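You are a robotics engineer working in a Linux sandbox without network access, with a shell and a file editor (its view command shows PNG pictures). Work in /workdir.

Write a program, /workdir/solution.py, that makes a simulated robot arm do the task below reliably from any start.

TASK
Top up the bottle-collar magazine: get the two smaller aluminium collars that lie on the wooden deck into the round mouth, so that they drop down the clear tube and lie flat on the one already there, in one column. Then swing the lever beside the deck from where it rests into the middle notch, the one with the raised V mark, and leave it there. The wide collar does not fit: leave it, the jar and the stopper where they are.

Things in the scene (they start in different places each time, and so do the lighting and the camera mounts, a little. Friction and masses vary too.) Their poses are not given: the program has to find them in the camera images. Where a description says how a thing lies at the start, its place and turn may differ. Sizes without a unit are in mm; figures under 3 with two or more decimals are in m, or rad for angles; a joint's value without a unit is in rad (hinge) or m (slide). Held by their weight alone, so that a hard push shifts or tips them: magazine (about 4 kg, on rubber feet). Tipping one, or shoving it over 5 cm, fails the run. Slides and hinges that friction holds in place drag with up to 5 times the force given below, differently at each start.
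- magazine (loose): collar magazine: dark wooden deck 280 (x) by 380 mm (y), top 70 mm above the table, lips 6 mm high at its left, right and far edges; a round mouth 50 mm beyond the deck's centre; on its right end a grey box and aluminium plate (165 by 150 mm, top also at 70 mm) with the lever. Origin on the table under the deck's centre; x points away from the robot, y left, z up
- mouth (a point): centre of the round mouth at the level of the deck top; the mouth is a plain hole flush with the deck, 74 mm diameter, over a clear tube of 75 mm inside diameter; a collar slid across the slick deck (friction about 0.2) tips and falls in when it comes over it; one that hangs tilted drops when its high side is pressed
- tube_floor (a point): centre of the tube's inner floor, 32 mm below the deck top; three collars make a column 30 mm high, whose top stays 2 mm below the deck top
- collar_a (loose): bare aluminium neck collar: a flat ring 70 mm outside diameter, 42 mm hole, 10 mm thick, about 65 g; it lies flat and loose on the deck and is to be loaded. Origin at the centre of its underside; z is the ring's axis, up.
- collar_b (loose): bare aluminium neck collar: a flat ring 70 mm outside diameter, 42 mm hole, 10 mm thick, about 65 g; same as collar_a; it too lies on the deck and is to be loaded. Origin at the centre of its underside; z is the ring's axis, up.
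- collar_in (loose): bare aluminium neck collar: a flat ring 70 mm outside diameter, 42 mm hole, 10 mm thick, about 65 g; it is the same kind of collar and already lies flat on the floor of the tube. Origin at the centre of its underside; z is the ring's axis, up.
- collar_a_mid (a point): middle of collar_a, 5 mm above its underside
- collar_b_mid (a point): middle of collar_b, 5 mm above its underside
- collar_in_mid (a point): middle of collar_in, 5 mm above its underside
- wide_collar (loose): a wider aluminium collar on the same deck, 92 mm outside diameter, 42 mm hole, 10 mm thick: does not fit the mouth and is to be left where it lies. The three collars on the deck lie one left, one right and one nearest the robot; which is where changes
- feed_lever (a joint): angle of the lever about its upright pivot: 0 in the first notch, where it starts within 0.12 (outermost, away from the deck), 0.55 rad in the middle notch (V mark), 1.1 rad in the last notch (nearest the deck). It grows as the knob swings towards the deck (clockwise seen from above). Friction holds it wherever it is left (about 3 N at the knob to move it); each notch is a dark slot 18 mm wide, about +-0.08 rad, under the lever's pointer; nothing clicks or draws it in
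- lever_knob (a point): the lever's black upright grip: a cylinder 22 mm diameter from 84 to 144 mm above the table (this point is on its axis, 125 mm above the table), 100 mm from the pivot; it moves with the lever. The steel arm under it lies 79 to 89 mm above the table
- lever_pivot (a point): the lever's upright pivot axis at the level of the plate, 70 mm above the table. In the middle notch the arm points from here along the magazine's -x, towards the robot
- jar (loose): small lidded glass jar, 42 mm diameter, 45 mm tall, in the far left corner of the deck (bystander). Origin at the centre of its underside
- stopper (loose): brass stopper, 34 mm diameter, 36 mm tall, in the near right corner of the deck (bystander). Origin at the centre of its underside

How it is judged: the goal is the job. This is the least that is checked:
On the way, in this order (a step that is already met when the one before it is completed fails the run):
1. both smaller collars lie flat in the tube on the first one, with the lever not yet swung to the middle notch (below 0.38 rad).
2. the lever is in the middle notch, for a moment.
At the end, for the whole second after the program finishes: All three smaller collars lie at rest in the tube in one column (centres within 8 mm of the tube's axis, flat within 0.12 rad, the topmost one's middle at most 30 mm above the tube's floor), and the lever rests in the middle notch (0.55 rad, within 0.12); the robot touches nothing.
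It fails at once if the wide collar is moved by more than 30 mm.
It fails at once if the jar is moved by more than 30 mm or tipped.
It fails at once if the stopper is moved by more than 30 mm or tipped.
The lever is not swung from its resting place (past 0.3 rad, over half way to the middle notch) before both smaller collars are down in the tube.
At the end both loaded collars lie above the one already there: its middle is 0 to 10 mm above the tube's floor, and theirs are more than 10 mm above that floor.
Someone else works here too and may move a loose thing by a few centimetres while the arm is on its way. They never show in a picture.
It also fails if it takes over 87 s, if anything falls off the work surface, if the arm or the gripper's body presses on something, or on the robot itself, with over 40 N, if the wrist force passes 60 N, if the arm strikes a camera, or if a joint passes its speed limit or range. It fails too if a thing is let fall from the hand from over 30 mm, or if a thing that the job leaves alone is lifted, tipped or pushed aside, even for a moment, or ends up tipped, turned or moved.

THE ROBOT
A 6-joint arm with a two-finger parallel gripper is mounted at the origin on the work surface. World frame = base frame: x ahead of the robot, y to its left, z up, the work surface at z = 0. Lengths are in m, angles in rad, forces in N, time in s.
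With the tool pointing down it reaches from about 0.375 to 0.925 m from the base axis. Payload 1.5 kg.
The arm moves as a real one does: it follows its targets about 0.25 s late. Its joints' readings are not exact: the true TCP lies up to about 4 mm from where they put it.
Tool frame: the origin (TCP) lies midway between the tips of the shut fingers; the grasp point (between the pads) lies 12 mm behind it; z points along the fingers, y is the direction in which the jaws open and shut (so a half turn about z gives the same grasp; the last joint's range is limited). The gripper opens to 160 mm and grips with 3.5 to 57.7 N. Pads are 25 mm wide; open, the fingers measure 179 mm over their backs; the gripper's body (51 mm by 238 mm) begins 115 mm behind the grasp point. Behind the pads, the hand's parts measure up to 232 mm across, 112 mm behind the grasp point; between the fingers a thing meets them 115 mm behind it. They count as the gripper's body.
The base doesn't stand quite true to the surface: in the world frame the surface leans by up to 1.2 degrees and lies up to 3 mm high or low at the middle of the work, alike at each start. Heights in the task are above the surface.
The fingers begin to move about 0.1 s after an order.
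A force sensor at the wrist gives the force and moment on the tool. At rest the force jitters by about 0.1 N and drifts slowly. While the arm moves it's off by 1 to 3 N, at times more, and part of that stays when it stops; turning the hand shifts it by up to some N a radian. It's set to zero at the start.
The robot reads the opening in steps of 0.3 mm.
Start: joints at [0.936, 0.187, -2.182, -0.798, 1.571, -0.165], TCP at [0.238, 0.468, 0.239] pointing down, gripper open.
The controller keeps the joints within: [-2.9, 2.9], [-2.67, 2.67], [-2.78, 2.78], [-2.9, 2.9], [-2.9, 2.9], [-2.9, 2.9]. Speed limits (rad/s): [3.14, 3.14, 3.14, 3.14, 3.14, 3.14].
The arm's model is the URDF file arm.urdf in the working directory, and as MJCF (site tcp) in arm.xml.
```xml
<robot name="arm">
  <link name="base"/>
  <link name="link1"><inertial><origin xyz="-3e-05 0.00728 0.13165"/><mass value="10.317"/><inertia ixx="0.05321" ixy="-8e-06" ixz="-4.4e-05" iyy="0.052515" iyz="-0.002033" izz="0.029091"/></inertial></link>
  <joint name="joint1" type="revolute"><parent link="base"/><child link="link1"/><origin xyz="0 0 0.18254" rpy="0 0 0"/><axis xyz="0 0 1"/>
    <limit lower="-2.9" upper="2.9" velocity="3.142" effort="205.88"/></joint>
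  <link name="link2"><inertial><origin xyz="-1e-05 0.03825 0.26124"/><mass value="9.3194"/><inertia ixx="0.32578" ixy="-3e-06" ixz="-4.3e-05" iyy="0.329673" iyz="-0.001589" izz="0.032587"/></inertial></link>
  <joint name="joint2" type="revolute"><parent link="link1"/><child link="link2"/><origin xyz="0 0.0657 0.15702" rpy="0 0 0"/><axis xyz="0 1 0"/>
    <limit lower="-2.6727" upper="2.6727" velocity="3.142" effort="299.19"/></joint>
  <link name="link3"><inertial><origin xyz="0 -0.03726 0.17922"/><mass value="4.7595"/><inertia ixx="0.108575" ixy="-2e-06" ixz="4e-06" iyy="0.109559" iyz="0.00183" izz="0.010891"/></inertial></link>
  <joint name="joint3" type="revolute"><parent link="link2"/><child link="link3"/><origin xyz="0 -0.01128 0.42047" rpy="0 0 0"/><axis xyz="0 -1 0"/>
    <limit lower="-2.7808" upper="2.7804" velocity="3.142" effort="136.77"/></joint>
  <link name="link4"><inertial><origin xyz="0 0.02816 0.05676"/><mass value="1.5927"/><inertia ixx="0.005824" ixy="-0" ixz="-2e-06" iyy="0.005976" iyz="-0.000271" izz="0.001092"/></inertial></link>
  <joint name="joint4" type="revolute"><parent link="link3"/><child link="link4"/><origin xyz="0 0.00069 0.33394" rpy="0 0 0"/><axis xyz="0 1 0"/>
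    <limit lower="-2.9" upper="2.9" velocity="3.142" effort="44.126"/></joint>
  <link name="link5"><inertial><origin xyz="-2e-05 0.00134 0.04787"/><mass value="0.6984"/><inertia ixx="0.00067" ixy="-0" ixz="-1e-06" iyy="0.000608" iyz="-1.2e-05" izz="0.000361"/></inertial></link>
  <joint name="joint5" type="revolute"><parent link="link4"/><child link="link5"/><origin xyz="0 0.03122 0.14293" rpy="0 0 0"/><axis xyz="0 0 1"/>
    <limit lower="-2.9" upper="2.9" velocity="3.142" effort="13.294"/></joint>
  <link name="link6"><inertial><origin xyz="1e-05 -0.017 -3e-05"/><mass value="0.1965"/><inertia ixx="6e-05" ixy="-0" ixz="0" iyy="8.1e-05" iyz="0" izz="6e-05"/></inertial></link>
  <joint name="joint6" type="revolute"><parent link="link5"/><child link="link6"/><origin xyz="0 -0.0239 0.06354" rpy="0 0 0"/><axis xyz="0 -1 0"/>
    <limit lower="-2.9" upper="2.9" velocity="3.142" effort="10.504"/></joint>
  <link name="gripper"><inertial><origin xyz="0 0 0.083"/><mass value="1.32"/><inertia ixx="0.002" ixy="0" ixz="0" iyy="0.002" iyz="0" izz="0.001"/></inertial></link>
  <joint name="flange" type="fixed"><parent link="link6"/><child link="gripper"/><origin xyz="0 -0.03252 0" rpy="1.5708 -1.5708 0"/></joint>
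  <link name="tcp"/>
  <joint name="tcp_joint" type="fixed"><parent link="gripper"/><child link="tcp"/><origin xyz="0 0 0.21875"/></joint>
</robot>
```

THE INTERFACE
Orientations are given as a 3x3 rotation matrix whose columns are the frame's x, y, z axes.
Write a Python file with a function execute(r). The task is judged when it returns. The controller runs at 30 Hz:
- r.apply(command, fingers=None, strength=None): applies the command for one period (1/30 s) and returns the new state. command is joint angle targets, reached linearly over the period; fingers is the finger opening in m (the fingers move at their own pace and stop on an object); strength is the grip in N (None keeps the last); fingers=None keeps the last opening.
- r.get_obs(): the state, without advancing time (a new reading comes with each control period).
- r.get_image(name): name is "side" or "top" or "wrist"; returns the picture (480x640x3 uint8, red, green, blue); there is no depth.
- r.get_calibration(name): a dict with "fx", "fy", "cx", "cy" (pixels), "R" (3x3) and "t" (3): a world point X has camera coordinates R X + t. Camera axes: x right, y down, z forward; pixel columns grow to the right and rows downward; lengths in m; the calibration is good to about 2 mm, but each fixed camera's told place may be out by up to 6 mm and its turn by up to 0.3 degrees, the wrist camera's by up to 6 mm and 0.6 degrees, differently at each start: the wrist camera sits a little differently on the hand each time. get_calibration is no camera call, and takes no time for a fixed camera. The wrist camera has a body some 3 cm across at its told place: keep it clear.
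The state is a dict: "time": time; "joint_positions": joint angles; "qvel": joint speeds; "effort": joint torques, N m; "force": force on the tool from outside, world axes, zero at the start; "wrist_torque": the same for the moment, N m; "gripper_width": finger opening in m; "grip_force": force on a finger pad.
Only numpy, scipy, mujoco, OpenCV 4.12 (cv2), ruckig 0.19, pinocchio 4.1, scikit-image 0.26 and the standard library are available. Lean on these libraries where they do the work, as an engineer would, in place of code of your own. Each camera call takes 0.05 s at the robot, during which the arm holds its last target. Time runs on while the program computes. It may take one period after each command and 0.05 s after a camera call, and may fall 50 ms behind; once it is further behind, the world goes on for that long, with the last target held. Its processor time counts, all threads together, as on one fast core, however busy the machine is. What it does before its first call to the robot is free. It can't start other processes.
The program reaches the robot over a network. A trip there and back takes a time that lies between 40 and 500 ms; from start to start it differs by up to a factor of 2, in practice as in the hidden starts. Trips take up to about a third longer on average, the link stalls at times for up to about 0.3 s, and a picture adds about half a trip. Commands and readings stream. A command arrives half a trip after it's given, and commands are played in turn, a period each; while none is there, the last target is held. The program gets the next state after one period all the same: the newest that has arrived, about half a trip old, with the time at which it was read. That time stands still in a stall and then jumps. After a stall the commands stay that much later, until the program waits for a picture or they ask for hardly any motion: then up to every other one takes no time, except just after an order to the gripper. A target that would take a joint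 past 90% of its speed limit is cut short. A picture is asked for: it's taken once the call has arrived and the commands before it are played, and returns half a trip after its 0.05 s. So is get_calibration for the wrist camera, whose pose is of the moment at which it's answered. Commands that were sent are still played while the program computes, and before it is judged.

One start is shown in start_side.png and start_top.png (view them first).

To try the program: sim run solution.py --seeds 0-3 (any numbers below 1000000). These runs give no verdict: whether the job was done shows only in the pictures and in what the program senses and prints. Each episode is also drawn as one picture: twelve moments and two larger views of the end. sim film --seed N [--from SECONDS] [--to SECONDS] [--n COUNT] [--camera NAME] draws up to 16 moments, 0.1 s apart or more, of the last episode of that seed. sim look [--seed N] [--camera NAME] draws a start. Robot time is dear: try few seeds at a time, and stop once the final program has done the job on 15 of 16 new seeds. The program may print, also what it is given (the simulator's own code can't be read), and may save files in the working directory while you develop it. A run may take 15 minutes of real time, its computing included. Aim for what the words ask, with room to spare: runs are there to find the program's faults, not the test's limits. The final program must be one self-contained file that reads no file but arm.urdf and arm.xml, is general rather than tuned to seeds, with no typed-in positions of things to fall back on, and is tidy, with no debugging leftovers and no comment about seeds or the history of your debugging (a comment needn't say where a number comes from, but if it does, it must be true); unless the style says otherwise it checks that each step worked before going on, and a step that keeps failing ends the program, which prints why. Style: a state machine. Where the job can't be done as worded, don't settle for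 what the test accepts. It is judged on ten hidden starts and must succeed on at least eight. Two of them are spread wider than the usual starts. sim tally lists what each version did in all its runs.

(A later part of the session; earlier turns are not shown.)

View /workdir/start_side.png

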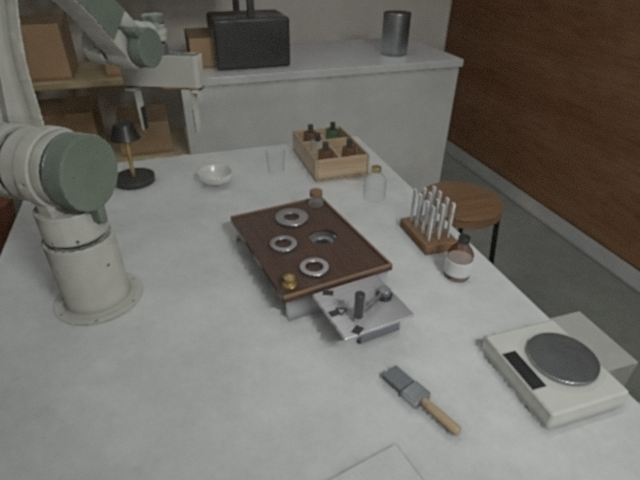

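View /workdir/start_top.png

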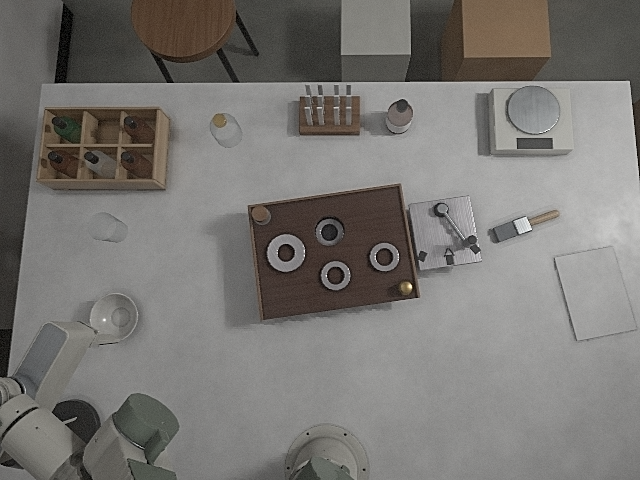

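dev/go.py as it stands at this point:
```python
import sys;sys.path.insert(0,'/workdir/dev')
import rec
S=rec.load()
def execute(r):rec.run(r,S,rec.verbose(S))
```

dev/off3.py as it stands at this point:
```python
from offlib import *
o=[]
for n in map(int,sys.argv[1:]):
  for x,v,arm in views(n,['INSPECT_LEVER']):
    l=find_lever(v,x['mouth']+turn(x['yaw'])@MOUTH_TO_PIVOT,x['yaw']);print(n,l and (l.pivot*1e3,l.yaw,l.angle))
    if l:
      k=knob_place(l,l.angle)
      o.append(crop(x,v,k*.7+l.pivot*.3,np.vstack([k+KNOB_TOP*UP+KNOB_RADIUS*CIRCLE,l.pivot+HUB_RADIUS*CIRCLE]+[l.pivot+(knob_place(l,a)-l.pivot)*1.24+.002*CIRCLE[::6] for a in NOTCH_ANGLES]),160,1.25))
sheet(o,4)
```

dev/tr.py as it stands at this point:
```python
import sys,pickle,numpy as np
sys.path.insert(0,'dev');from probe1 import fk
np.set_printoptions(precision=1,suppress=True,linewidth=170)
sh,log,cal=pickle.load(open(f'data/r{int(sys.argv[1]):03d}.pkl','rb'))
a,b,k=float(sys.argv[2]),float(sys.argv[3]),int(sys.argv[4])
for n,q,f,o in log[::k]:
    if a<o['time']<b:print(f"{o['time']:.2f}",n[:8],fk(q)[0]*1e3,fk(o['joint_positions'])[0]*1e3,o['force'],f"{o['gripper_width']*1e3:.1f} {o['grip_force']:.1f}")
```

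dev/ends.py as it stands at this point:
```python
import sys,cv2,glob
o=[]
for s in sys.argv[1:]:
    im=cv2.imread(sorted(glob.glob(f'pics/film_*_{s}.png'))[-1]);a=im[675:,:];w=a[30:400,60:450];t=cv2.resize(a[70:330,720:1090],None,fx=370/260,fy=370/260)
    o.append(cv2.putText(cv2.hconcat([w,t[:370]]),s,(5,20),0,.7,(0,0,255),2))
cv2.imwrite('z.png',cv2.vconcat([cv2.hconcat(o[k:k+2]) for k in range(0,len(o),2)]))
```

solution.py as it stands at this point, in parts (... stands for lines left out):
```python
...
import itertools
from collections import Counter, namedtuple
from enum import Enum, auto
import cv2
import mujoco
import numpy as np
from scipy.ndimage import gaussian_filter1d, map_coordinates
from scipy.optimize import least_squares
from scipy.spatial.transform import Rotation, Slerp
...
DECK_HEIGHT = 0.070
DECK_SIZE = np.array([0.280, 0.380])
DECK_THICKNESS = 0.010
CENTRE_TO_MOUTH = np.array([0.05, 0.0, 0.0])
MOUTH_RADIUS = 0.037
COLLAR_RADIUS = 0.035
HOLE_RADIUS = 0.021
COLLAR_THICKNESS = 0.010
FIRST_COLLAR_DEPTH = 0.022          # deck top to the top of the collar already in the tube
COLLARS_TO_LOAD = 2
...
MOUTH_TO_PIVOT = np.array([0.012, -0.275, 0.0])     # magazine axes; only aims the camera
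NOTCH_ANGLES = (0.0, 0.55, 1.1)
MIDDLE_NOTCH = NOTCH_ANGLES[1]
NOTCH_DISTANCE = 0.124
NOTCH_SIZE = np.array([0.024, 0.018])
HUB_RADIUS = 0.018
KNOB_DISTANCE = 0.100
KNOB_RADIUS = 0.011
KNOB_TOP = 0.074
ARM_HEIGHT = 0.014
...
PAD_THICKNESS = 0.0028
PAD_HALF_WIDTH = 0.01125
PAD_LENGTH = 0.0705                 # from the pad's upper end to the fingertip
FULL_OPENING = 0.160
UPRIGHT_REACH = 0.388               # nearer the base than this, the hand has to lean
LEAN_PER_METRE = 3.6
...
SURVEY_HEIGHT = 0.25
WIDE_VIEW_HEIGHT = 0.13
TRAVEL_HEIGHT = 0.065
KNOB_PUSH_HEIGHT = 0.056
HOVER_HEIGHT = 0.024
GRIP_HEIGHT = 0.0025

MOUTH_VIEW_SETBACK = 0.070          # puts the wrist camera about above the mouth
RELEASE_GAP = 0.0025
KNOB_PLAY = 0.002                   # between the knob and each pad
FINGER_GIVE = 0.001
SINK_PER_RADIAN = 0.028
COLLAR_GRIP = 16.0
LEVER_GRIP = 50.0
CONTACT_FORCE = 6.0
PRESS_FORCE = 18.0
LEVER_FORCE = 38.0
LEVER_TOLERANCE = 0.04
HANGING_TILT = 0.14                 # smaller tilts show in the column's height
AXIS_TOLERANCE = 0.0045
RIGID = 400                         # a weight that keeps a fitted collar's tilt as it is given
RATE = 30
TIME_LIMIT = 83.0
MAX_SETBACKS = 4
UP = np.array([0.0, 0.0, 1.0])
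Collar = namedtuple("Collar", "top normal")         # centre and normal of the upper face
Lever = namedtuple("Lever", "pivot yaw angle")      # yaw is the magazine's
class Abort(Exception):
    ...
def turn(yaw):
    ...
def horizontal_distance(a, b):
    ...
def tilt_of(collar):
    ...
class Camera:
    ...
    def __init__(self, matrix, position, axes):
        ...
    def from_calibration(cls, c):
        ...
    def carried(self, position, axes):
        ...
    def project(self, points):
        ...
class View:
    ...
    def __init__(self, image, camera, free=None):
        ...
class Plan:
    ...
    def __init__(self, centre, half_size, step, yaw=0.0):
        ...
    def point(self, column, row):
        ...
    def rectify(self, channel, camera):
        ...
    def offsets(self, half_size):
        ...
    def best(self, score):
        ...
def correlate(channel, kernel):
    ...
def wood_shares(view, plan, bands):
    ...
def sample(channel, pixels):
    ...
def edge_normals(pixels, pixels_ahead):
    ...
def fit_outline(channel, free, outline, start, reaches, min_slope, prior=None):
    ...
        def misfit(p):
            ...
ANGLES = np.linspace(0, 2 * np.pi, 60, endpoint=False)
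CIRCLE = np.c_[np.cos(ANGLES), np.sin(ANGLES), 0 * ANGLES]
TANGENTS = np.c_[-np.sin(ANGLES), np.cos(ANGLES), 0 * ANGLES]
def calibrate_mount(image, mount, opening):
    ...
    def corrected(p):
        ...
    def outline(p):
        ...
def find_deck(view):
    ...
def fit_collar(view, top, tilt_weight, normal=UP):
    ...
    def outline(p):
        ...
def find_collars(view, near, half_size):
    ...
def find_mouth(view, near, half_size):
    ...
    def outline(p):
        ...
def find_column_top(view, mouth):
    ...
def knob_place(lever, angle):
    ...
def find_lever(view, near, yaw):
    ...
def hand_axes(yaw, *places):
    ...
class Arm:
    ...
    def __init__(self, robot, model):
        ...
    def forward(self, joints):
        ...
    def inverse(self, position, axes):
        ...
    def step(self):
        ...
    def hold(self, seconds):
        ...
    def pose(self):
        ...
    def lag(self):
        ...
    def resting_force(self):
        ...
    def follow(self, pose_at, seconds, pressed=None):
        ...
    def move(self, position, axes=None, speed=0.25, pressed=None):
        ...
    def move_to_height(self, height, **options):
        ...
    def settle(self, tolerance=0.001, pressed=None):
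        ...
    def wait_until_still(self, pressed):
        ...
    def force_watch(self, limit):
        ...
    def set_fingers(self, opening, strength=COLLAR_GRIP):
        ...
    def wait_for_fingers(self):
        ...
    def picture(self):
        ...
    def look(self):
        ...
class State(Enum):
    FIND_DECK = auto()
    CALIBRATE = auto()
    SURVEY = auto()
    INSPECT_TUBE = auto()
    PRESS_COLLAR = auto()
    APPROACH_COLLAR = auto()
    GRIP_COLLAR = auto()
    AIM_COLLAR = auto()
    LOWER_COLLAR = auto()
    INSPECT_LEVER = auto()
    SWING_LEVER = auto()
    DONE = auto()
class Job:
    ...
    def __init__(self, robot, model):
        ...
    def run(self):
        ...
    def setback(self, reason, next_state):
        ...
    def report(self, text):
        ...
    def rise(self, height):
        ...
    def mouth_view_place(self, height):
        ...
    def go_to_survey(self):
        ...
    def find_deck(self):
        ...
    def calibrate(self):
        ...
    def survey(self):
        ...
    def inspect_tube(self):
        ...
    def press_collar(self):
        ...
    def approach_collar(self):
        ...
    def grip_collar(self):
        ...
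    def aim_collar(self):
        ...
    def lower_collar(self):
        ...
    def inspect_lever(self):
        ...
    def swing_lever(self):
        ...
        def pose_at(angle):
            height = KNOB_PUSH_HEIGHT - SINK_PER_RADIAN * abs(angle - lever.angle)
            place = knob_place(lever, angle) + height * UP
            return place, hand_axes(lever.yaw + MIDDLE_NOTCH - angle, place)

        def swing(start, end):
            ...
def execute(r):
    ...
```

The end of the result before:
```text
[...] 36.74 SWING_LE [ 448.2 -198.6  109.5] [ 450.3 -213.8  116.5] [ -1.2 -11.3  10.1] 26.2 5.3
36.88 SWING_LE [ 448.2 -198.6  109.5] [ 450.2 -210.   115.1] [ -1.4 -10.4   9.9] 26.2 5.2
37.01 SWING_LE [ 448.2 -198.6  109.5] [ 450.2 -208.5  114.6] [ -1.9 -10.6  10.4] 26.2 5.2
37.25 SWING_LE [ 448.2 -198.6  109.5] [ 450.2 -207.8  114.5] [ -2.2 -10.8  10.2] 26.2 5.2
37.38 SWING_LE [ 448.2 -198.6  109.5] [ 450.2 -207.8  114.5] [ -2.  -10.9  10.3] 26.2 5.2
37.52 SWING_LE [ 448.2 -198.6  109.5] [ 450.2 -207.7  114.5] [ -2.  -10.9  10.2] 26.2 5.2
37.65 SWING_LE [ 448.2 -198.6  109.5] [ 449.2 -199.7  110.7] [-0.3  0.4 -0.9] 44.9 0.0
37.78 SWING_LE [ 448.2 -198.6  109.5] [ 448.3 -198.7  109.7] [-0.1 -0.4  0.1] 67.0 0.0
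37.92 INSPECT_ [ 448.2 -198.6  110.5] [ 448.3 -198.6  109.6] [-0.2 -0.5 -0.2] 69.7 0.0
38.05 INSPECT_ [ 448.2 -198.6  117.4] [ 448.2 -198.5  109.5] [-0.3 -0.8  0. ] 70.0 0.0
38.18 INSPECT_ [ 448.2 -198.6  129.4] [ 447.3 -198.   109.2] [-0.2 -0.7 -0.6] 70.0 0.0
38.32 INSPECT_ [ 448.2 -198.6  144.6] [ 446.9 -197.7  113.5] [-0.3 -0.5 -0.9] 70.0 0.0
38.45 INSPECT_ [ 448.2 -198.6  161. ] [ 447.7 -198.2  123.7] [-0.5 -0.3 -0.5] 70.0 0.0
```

```bash
cd /workdir; python - <<'E'
s=open('solution.py').read()
def rep(a,b):
    global s
    assert s.count(a)==1,a
    s=s.replace(a,b)
rep("SINK_PER_RADIAN = 0.028\n","SINK_PROFILE = ((0, 0.12, 0.9), (0, 0.011, 0.026))  # angle swung, and how far the hand has sunk\n")
rep("SINK_PER_RADIAN * abs(angle - lever.angle)","np.interp(abs(angle - lever.angle), *SINK_PROFILE)")
open('solution.py','w').write(s)
E
sim run dev/go.py --seeds 111 | grep -E "LEVER|DONE|peaks"; sim run dev/go.py --seeds 109| grep -E "LEVER|DONE|peaks"; python dev/off3.py 17 18; python dev/tr.py 17 34.3 36 4;python dev/tr.py 18 33.6 37.5 5
```

```text
  peaks (forces smoothed over 0.04 s; joint_speed as a share of its limit): {'wrist_N': 15.02, 'joint_speed': 0.4}
     31.0 s INSPECT_LEVER: lever at 0.09 rad
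     39.8 s INSPECT_LEVER: lever at 0.56 rad
     39.8 s DONE: SUCCESS
  peaks (forces smoothed over 0.04 s; joint_speed as a share of its limit): {'wrist_N': 16.37, 'joint_speed': 0.36}
     30.4 s INSPECT_LEVER: lever at 0.01 rad
     39.7 s INSPECT_LEVER: lever at 0.56 rad
     39.7 s DONE: SUCCESS
17 (array([ 549.4, -205.7,   70.3]), np.float64(0.055000000000000604), np.float64(0.0850000000000003))
17 (array([ 548.2, -206. ,   70.3]), np.float64(0.055000000000000465), np.float64(0.5600000000000007))
18 (array([ 683.5, -132.1,   70.3]), np.float64(-0.06999999999999953), np.float64(0.0050000000000002265))
18 (array([ 683.6, -130.6,   70.3]), np.float64(-0.06999999999999967), np.float64(0.5550000000000007))
34.31 SWING_LE [ 457.6 -245.5  116.2] [ 461.4 -254.5  124.7] [-0.1 -1.  -0.1] 25.8 0.0
34.44 SWING_LE [ 455.6 -240.4  114.4] [ 460.7 -252.7  122.7] [ 1.  -2.2  1.9] 26.2 0.9
34.58 SWING_LE [ 453.7 -234.8  113.3] [ 461.1 -252.5  122. ] [ 3.1 -7.2  7.1] 26.2 3.6
34.71 SWING_LE [ 452.1 -229.   112.1] [ 461.  -251.2  121.8] [  3.8 -10.1  10.1] 26.2 5.3
34.84 SWING_LE [ 450.9 -223.3  111. ] [ 458.9 -246.7  120.3] [  2.4 -10.7  10.5] 26.2 5.5
34.98 SWING_LE [ 450.1 -218.   110. ] [ 456.6 -241.1  118.6] [  1.8 -11.    9.5] 26.2 5.3
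35.11 SWING_LE [ 449.7 -213.6  109.1] [ 454.9 -235.6  117.2] [  1.  -11.5   9.7] 26.2 5.4
35.24 SWING_LE [ 449.5 -210.3  108.5] [ 453.6 -230.3  115.9] [  0.2 -11.4   9.7] 26.2 5.4
35.38 SWING_LE [ 449.4 -208.5  108.2] [ 452.6 -225.5  114.8] [ -0.2 -11.1   9.5] 26.2 5.3
35.51 SWING_LE [ 449.4 -208.2  108.1] [ 452.  -221.5  113.8] [ -0.4 -11.2   9.5] 26.2 5.3
35.64 SWING_LE [ 449.4 -208.2  108.1] [ 451.7 -219.   113.3] [ -1.1 -11.    9.9] 26.2 5.3
35.77 SWING_LE [ 449.4 -208.2  108.1] [ 451.6 -217.9  113.1] [ -0.8 -11.5   9.8] 26.2 5.2
35.91 SWING_LE [ 449.4 -208.2  108.1] [ 451.6 -217.4  113. ] [ -1.1 -11.   10.2] 26.2 5.2
33.68 SWING_LE [ 592.5 -173.6  122. ] [ 594.5 -177.9  126.2] [ 0.1 -0.   0.1] 25.8 0.0
33.85 SWING_LE [ 590.5 -168.9  117.3] [ 593.6 -177.3  124.8] [ 0.  -0.2  0.2] 25.8 0.0
34.02 SWING_LE [ 588.4 -162.9  114.5] [ 592.9 -175.   122.4] [ 0.2 -2.6  2.2] 26.2 1.1
34.19 SWING_LE [ 586.4 -155.9  113.1] [ 593.6 -174.7  121.8] [ 3.6 -9.1  7.2] 26.2 5.0
34.35 SWING_LE [ 584.9 -148.5  111.6] [ 592.9 -172.1  121.5] [  1.8 -11.3  12. ] 26.2 5.7
34.52 SWING_LE [ 583.9 -141.2  110.2] [ 590.4 -164.8  118.8] [  1.6 -10.9  10.8] 26.2 5.4
34.68 SWING_LE [ 583.5 -134.4  108.9] [ 588.5 -157.7  116.8] [  0.8 -11.    9.9] 26.2 5.4
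34.86 SWING_LE [ 583.6 -128.7  107.8] [ 587.2 -150.2  115.1] [ -0.5 -10.8  10.2] 26.2 5.4
35.02 SWING_LE [ 583.8 -124.5  107. ] [ 586.4 -143.6  113.8] [ -1.5 -10.9  10.3] 26.2 5.5
35.18 SWING_LE [ 584.  -122.4  106.6] [ 586.2 -138.1  112.6] [ -2.  -10.7   9.8] 26.2 5.4
35.35 SWING_LE [ 584.  -122.1  106.5] [ 586.2 -133.9  111.6] [ -3.  -10.3  10.7] 26.2 5.3
35.52 SWING_LE [ 584.  -122.1  106.5] [ 586.3 -131.6  111.1] [ -2.6 -10.2  11.2] 26.2 5.3
35.68 SWING_LE [ 584.  -122.1  106.5] [ 586.3 -131.   111. ] [ -2.6 -10.   10.7] 26.2 5.2
35.95 SWING_LE [ 584.1 -121.1  106.3] [ 586.3 -130.8  111. ] [ -2.7 -10.1  11. ] 26.2 5.3
36.12 SWING_LE [ 585.1 -114.7  105.1] [ 586.3 -130.8  111. ] [ -2.7 -10.4  11.1] 26.2 5.3
36.28 SWING_LE [ 585.3 -113.6  104.9] [ 586.6 -128.5  110.4] [ -3.3 -10.7  11.2] 26.2 5.4
36.45 SWING_LE [ 585.3 -113.6  104.9] [ 587.  -124.1  109.4] [-2.7 -9.8 10.5] 26.2 5.3
36.62 SWING_LE [ 585.3 -113.6  104.9] [ 587.2 -122.6  109. ] [ -3.5 -10.   11. ] 26.2 5.3
36.88 SWING_LE [ 585.3 -113.6  104.9] [ 587.2 -122.   108.9] [-3.3 -9.9 10.8] 26.2 5.2
37.06 SWING_LE [ 585.3 -113.6  104.9] [ 587.3 -122.   108.9] [-3.3 -9.9 11. ] 26.2 5.2
37.22 SWING_LE [ 585.3 -113.6  104.9] [ 586.3 -113.8  105.7] [-0.4  1.2 -1.3] 44.9 0.0
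37.38 SWING_LE [ 585.3 -113.6  104.9] [ 585.2 -113.   104.6] [ 0.1  0.1 -0. ] 68.3 0.0
```

```bash
cd /workdir; sim run solution.py --seeds 200-215 | grep -v -E "drawn|printed" | sed 's/peaks (forces.*limit)//' ; sim tally | tail -1; python dev/ends.py $(seq 200 207); cp z.png z1.png; python dev/ends.py $(seq 208 215)
```

View /workdir/z1.png

View /workdir/z.png

```text
seed 200: ran (41.04 s, 0.44 s of it while the program computed)
  : {'wrist_N': 16.13, 'joint_speed': 0.38}
      5.2 s INSPECT_TUBE: column 1.0 collars high
     16.7 s INSPECT_TUBE: column 2.0 collars high
     27.7 s INSPECT_TUBE: column 3.0 collars high
     30.4 s INSPECT_LEVER: lever at 0.02 rad
     39.5 s INSPECT_LEVER: lever at 0.57 rad
     39.5 s DONE: both collars are in the tube and the lever is in the middle notch
seed 201: ran (41.84 s, 0.57 s of it while the program computed)
  : {'wrist_N': 16.68, 'joint_speed': 0.36}
      5.5 s INSPECT_TUBE: column 1.0 collars high
     17.4 s INSPECT_TUBE: column 2.0 collars high
     28.6 s INSPECT_TUBE: column 3.0 collars high
     31.2 s INSPECT_LEVER: lever at 0.08 rad
     40.3 s INSPECT_LEVER: lever at 0.57 rad
     40.3 s DONE: both collars are in the tube and the lever is in the middle notch
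seed 202: ran (42.25 s, 0.37 s of it while the program computed)
  : {'wrist_N': 9.54, 'joint_speed': 0.41}
      5.6 s INSPECT_TUBE: column 1.0 collars high
     17.2 s INSPECT_TUBE: column 2.0 collars high
     28.6 s INSPECT_TUBE: column 3.0 collars high
     31.2 s INSPECT_LEVER: lever at -0.02 rad
     40.7 s INSPECT_LEVER: lever at 0.55 rad
     40.7 s DONE: both collars are in the tube and the lever is in the middle notch
seed 203: ran (41.3 s, 0.39 s of it while the program computed)
  : {'wrist_N': 17.32, 'joint_speed': 0.37}
      5.1 s INSPECT_TUBE: column 1.0 collars high
     16.9 s INSPECT_TUBE: column 2.0 collars high
     27.8 s INSPECT_TUBE: column 2.9 collars high
     30.4 s INSPECT_LEVER: lever at -0.03 rad
     39.8 s INSPECT_LEVER: lever at 0.55 rad
     39.8 s DONE: both collars are in the tube and the lever is in the middle notch
seed 204: ran (43.58 s, 0.43 s of it while the program computed)
  : {'wrist_N': 15.89, 'joint_speed': 0.37}
      5.9 s INSPECT_TUBE: column 1.0 collars high
     18.2 s INSPECT_TUBE: column 2.1 collars high
     29.8 s INSPECT_TUBE: column 3.2 collars high
     32.5 s INSPECT_LEVER: lever at 0.06 rad
     42.1 s INSPECT_LEVER: lever at 0.58 rad
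     42.1 s DONE: both collars are in the tube and the lever is in the middle notch
seed 205: ran (42.2 s, 0.47 s of it while the program computed)
  : {'wrist_N': 5.68, 'joint_speed': 0.38}
      5.5 s INSPECT_TUBE: column 1.0 collars high
     17.3 s INSPECT_TUBE: column 2.0 collars high
     28.4 s INSPECT_TUBE: column 2.9 collars high
     31.1 s INSPECT_LEVER: lever at -0.03 rad
     40.7 s INSPECT_LEVER: lever at 0.54 rad
     40.7 s DONE: both collars are in the tube and the lever is in the middle notch
seed 206: ran (42.83 s, 0.32 s of it while the program computed)
  : {'wrist_N': 16.03, 'joint_speed': 0.36}
      5.9 s INSPECT_TUBE: column 1.0 collars high
     18.1 s INSPECT_TUBE: column 2.1 collars high
     29.2 s INSPECT_TUBE: column 3.1 collars high
     31.9 s INSPECT_LEVER: lever at 0.08 rad
     41.3 s INSPECT_LEVER: lever at 0.56 rad
     41.3 s DONE: both collars are in the tube and the lever is in the middle notch
seed 207: ran (50.35 s, 0.73 s of it while the program computed)
  : {'wrist_N': 15.68, 'joint_speed': 0.37}
      5.7 s INSPECT_TUBE: column 1.0 collars high
     18.0 s INSPECT_TUBE: column 2.0 collars high
     28.9 s INSPECT_TUBE: column 3.0 collars high
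     31.7 s INSPECT_LEVER: lever at 0.01 rad
     41.2 s INSPECT_LEVER: lever at 0.60 rad
     41.2 s INSPECT_LEVER: the lever is not in the middle notch
     48.8 s INSPECT_LEVER: lever at 0.59 rad
     48.8 s DONE: both collars are in the tube and the lever is in the middle notch
seed 208: ran (41.05 s, 0.56 s of it while the program computed)
  : {'wrist_N': 10.69, 'joint_speed': 0.34}
      5.4 s INSPECT_TUBE: column 1.0 collars high
     17.5 s INSPECT_TUBE: column 2.0 collars high
     28.1 s INSPECT_TUBE: column 3.0 collars high
     30.8 s INSPECT_LEVER: lever at 0.11 rad
     39.6 s INSPECT_LEVER: lever at 0.56 rad
     39.6 s DONE: both collars are in the tube and the lever is in the middle notch
seed 209: ran (66.62 s, 1.0 s of it while the program computed)
  : {'wrist_N': 15.03, 'joint_speed': 0.36}
      6.1 s INSPECT_TUBE: column 1.0 collars high
     18.6 s INSPECT_TUBE: column 2.1 collars high
     29.6 s INSPECT_TUBE: column 3.0 collars high
     32.3 s INSPECT_LEVER: lever at 0.04 rad
     41.7 s INSPECT_LEVER: lever at 0.60 rad
     41.7 s INSPECT_LEVER: the lever is not in the middle notch
     49.4 s INSPECT_LEVER: lever at 0.60 rad
     49.4 s INSPECT_LEVER: the lever is not in the middle notch
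     57.1 s INSPECT_LEVER: lever at 0.60 rad
     57.1 s INSPECT_LEVER: the lever is not in the middle notch
     65.1 s INSPECT_LEVER: lever at 0.60 rad
     65.1 s INSPECT_LEVER: the lever is not in the middle notch
     65.1 s INSPECT_LEVER: giving up, it keeps failing: the lever is not in the middle notch
seed 210: ran (43.92 s, 0.57 s of it while the program computed)
  : {'wrist_N': 9.38, 'joint_speed': 0.36}
      6.0 s INSPECT_TUBE: column 1.0 collars high
     18.3 s INSPECT_TUBE: column 2.0 collars high
     29.9 s INSPECT_TUBE: column 3.1 collars high
     32.7 s INSPECT_LEVER: lever at -0.02 rad
     42.4 s INSPECT_LEVER: lever at 0.57 rad
     42.4 s DONE: both collars are in the tube and the lever is in the middle notch
seed 211: ran (41.98 s, 0.47 s of it while the program computed)
  : {'wrist_N': 10.62, 'joint_speed': 0.36}
      5.5 s INSPECT_TUBE: column 1.0 collars high
     17.4 s INSPECT_TUBE: column 2.1 collars high
     28.4 s INSPECT_TUBE: column 3.0 collars high
     31.1 s INSPECT_LEVER: lever at 0.06 rad
     40.5 s INSPECT_LEVER: lever at 0.55 rad
     40.5 s DONE: both collars are in the tube and the lever is in the middle notch
seed 212: ran (40.12 s, 0.37 s of it while the program computed)
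  : {'wrist_N': 14.14, 'joint_speed': 0.35}
      5.5 s INSPECT_TUBE: column 1.0 collars high
     16.5 s INSPECT_TUBE: column 2.1 collars high
     27.3 s INSPECT_TUBE: column 3.0 collars high
     29.9 s INSPECT_LEVER: lever at 0.10 rad
     38.6 s INSPECT_LEVER: lever at 0.55 rad
     38.6 s DONE: both collars are in the tube and the lever is in the middle notch
seed 213: ran (41.9 s, 0.62 s of it while the program computed)
  : {'wrist_N': 15.85, 'joint_speed': 0.35}
      5.8 s INSPECT_TUBE: column 1.0 collars high
     17.8 s INSPECT_TUBE: column 2.0 collars high
     28.8 s INSPECT_TUBE: column 3.1 collars high
     31.5 s INSPECT_LEVER: lever at 0.09 rad
     40.4 s INSPECT_LEVER: lever at 0.56 rad
     40.4 s DONE: both collars are in the tube and the lever is in the middle notch
seed 214: ran (42.55 s, 0.53 s of it while the program computed)
  : {'wrist_N': 16.5, 'joint_speed': 0.36}
      5.4 s INSPECT_TUBE: column 1.0 collars high
     17.5 s INSPECT_TUBE: column 2.1 collars high
     29.1 s INSPECT_TUBE: column 3.0 collars high
     31.8 s INSPECT_LEVER: lever at 0.04 rad
     41.1 s INSPECT_LEVER: lever at 0.56 rad
     41.1 s DONE: both collars are in the tube and the lever is in the middle notch
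seed 215: ran (42.33 s, 0.47 s of it while the program computed)
  : {'wrist_N': 8.39, 'joint_speed': 0.36}
      5.7 s INSPECT_TUBE: column 1.0 collars high
     17.4 s INSPECT_TUBE: column 2.0 collars high
     28.7 s INSPECT_TUBE: column 3.0 collars high
     31.5 s INSPECT_LEVER: lever at 0.04 rad
     40.9 s INSPECT_LEVER: lever at 0.55 rad
     40.9 s DONE: both collars are in the tube and the lever is in the middle notch
16 run
version 11, solution.py as it stands: 16 runs, on seeds 200-215; peak wrist force 17 N, highest fall 1 mm, largest shift of a thing to be left alone 0 mm
```

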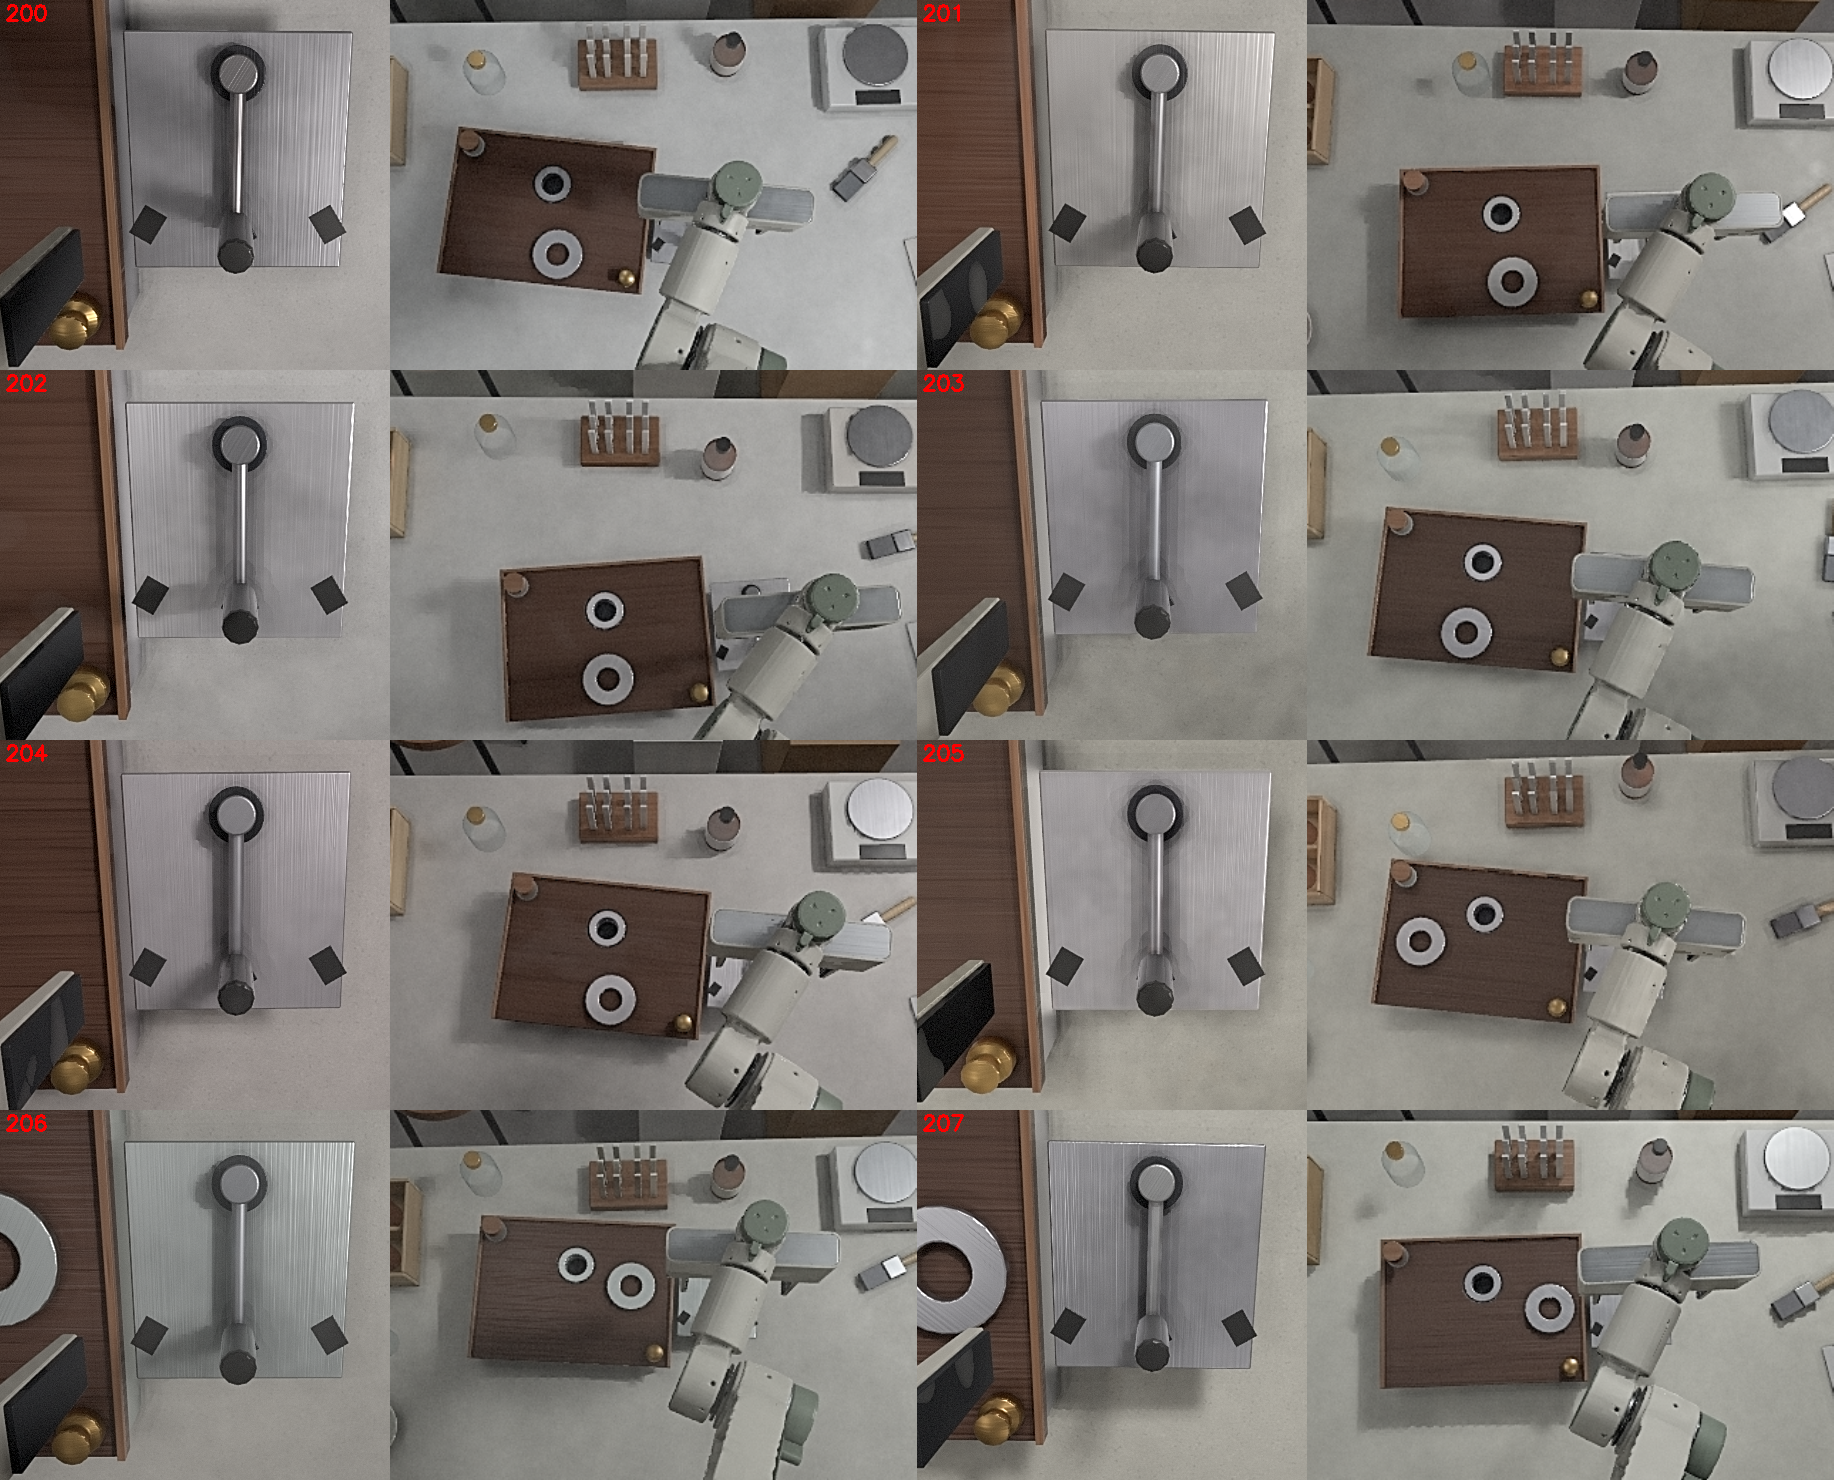

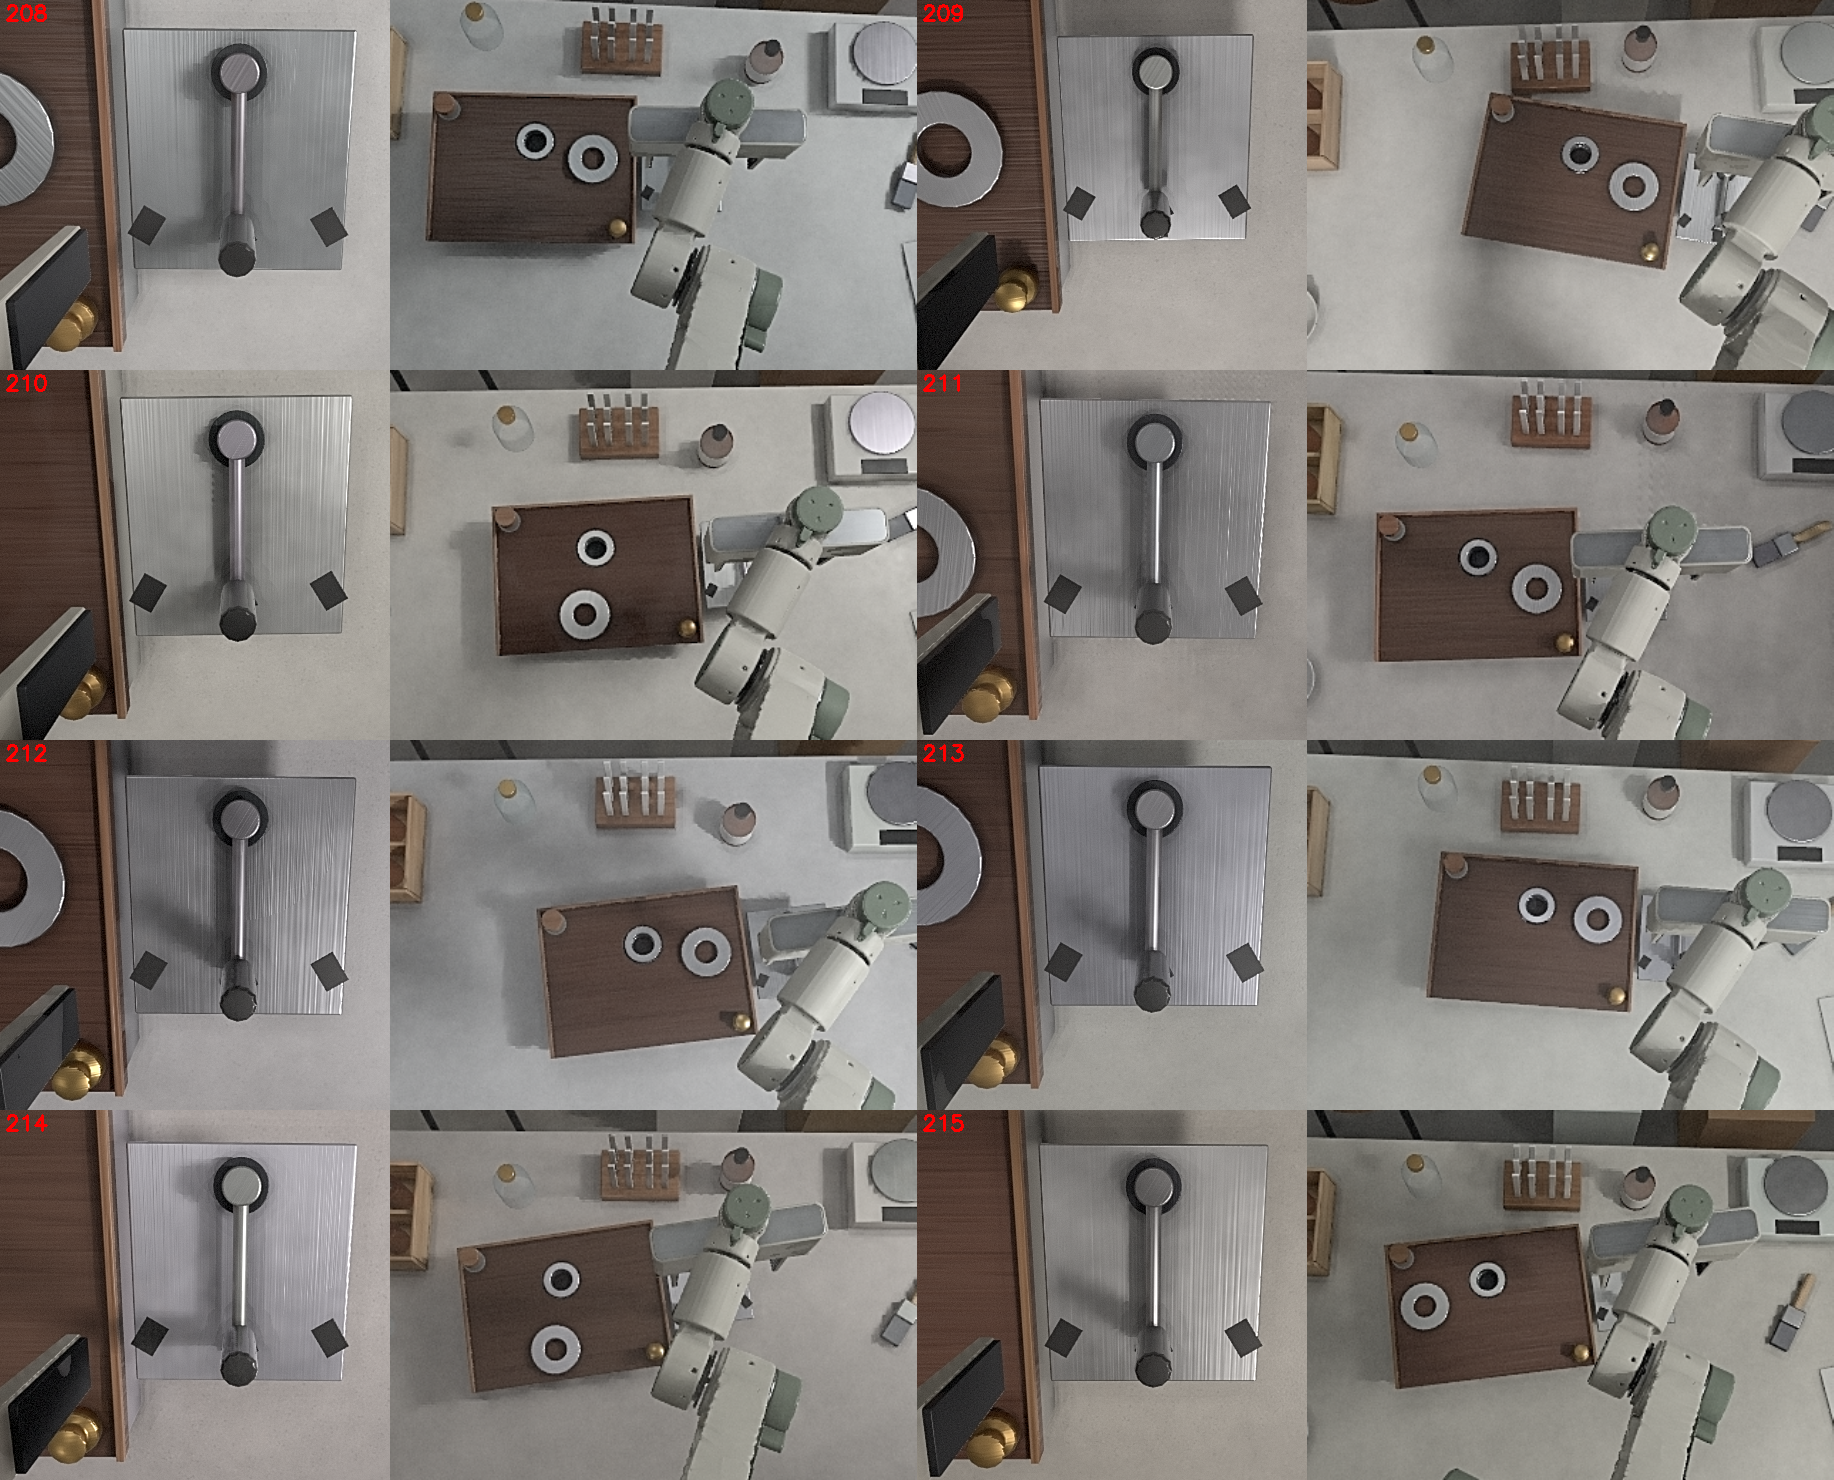

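```bash
cd /workdir; rm -rf z.png z1.png z2.png __pycache__; grep -n -i -E "seed|debug|open\(|pickle" solution.py; grep -n "^import\|^from" solution.py; sim tally | tail -1
```

```text
8:import itertools
9:from collections import Counter, namedtuple
10:from enum import Enum, auto
12:import cv2
13:import mujoco
14:import numpy as np
15:from scipy.ndimage import gaussian_filter1d, map_coordinates
16:from scipy.optimize import least_squares
17:from scipy.spatial.transform import Rotation, Slerp
version 11, solution.py as it stands: 16 runs, on seeds 200-215; peak wrist force 17 N, highest fall 1 mm, largest shift of a thing to be left alone 0 mm
```

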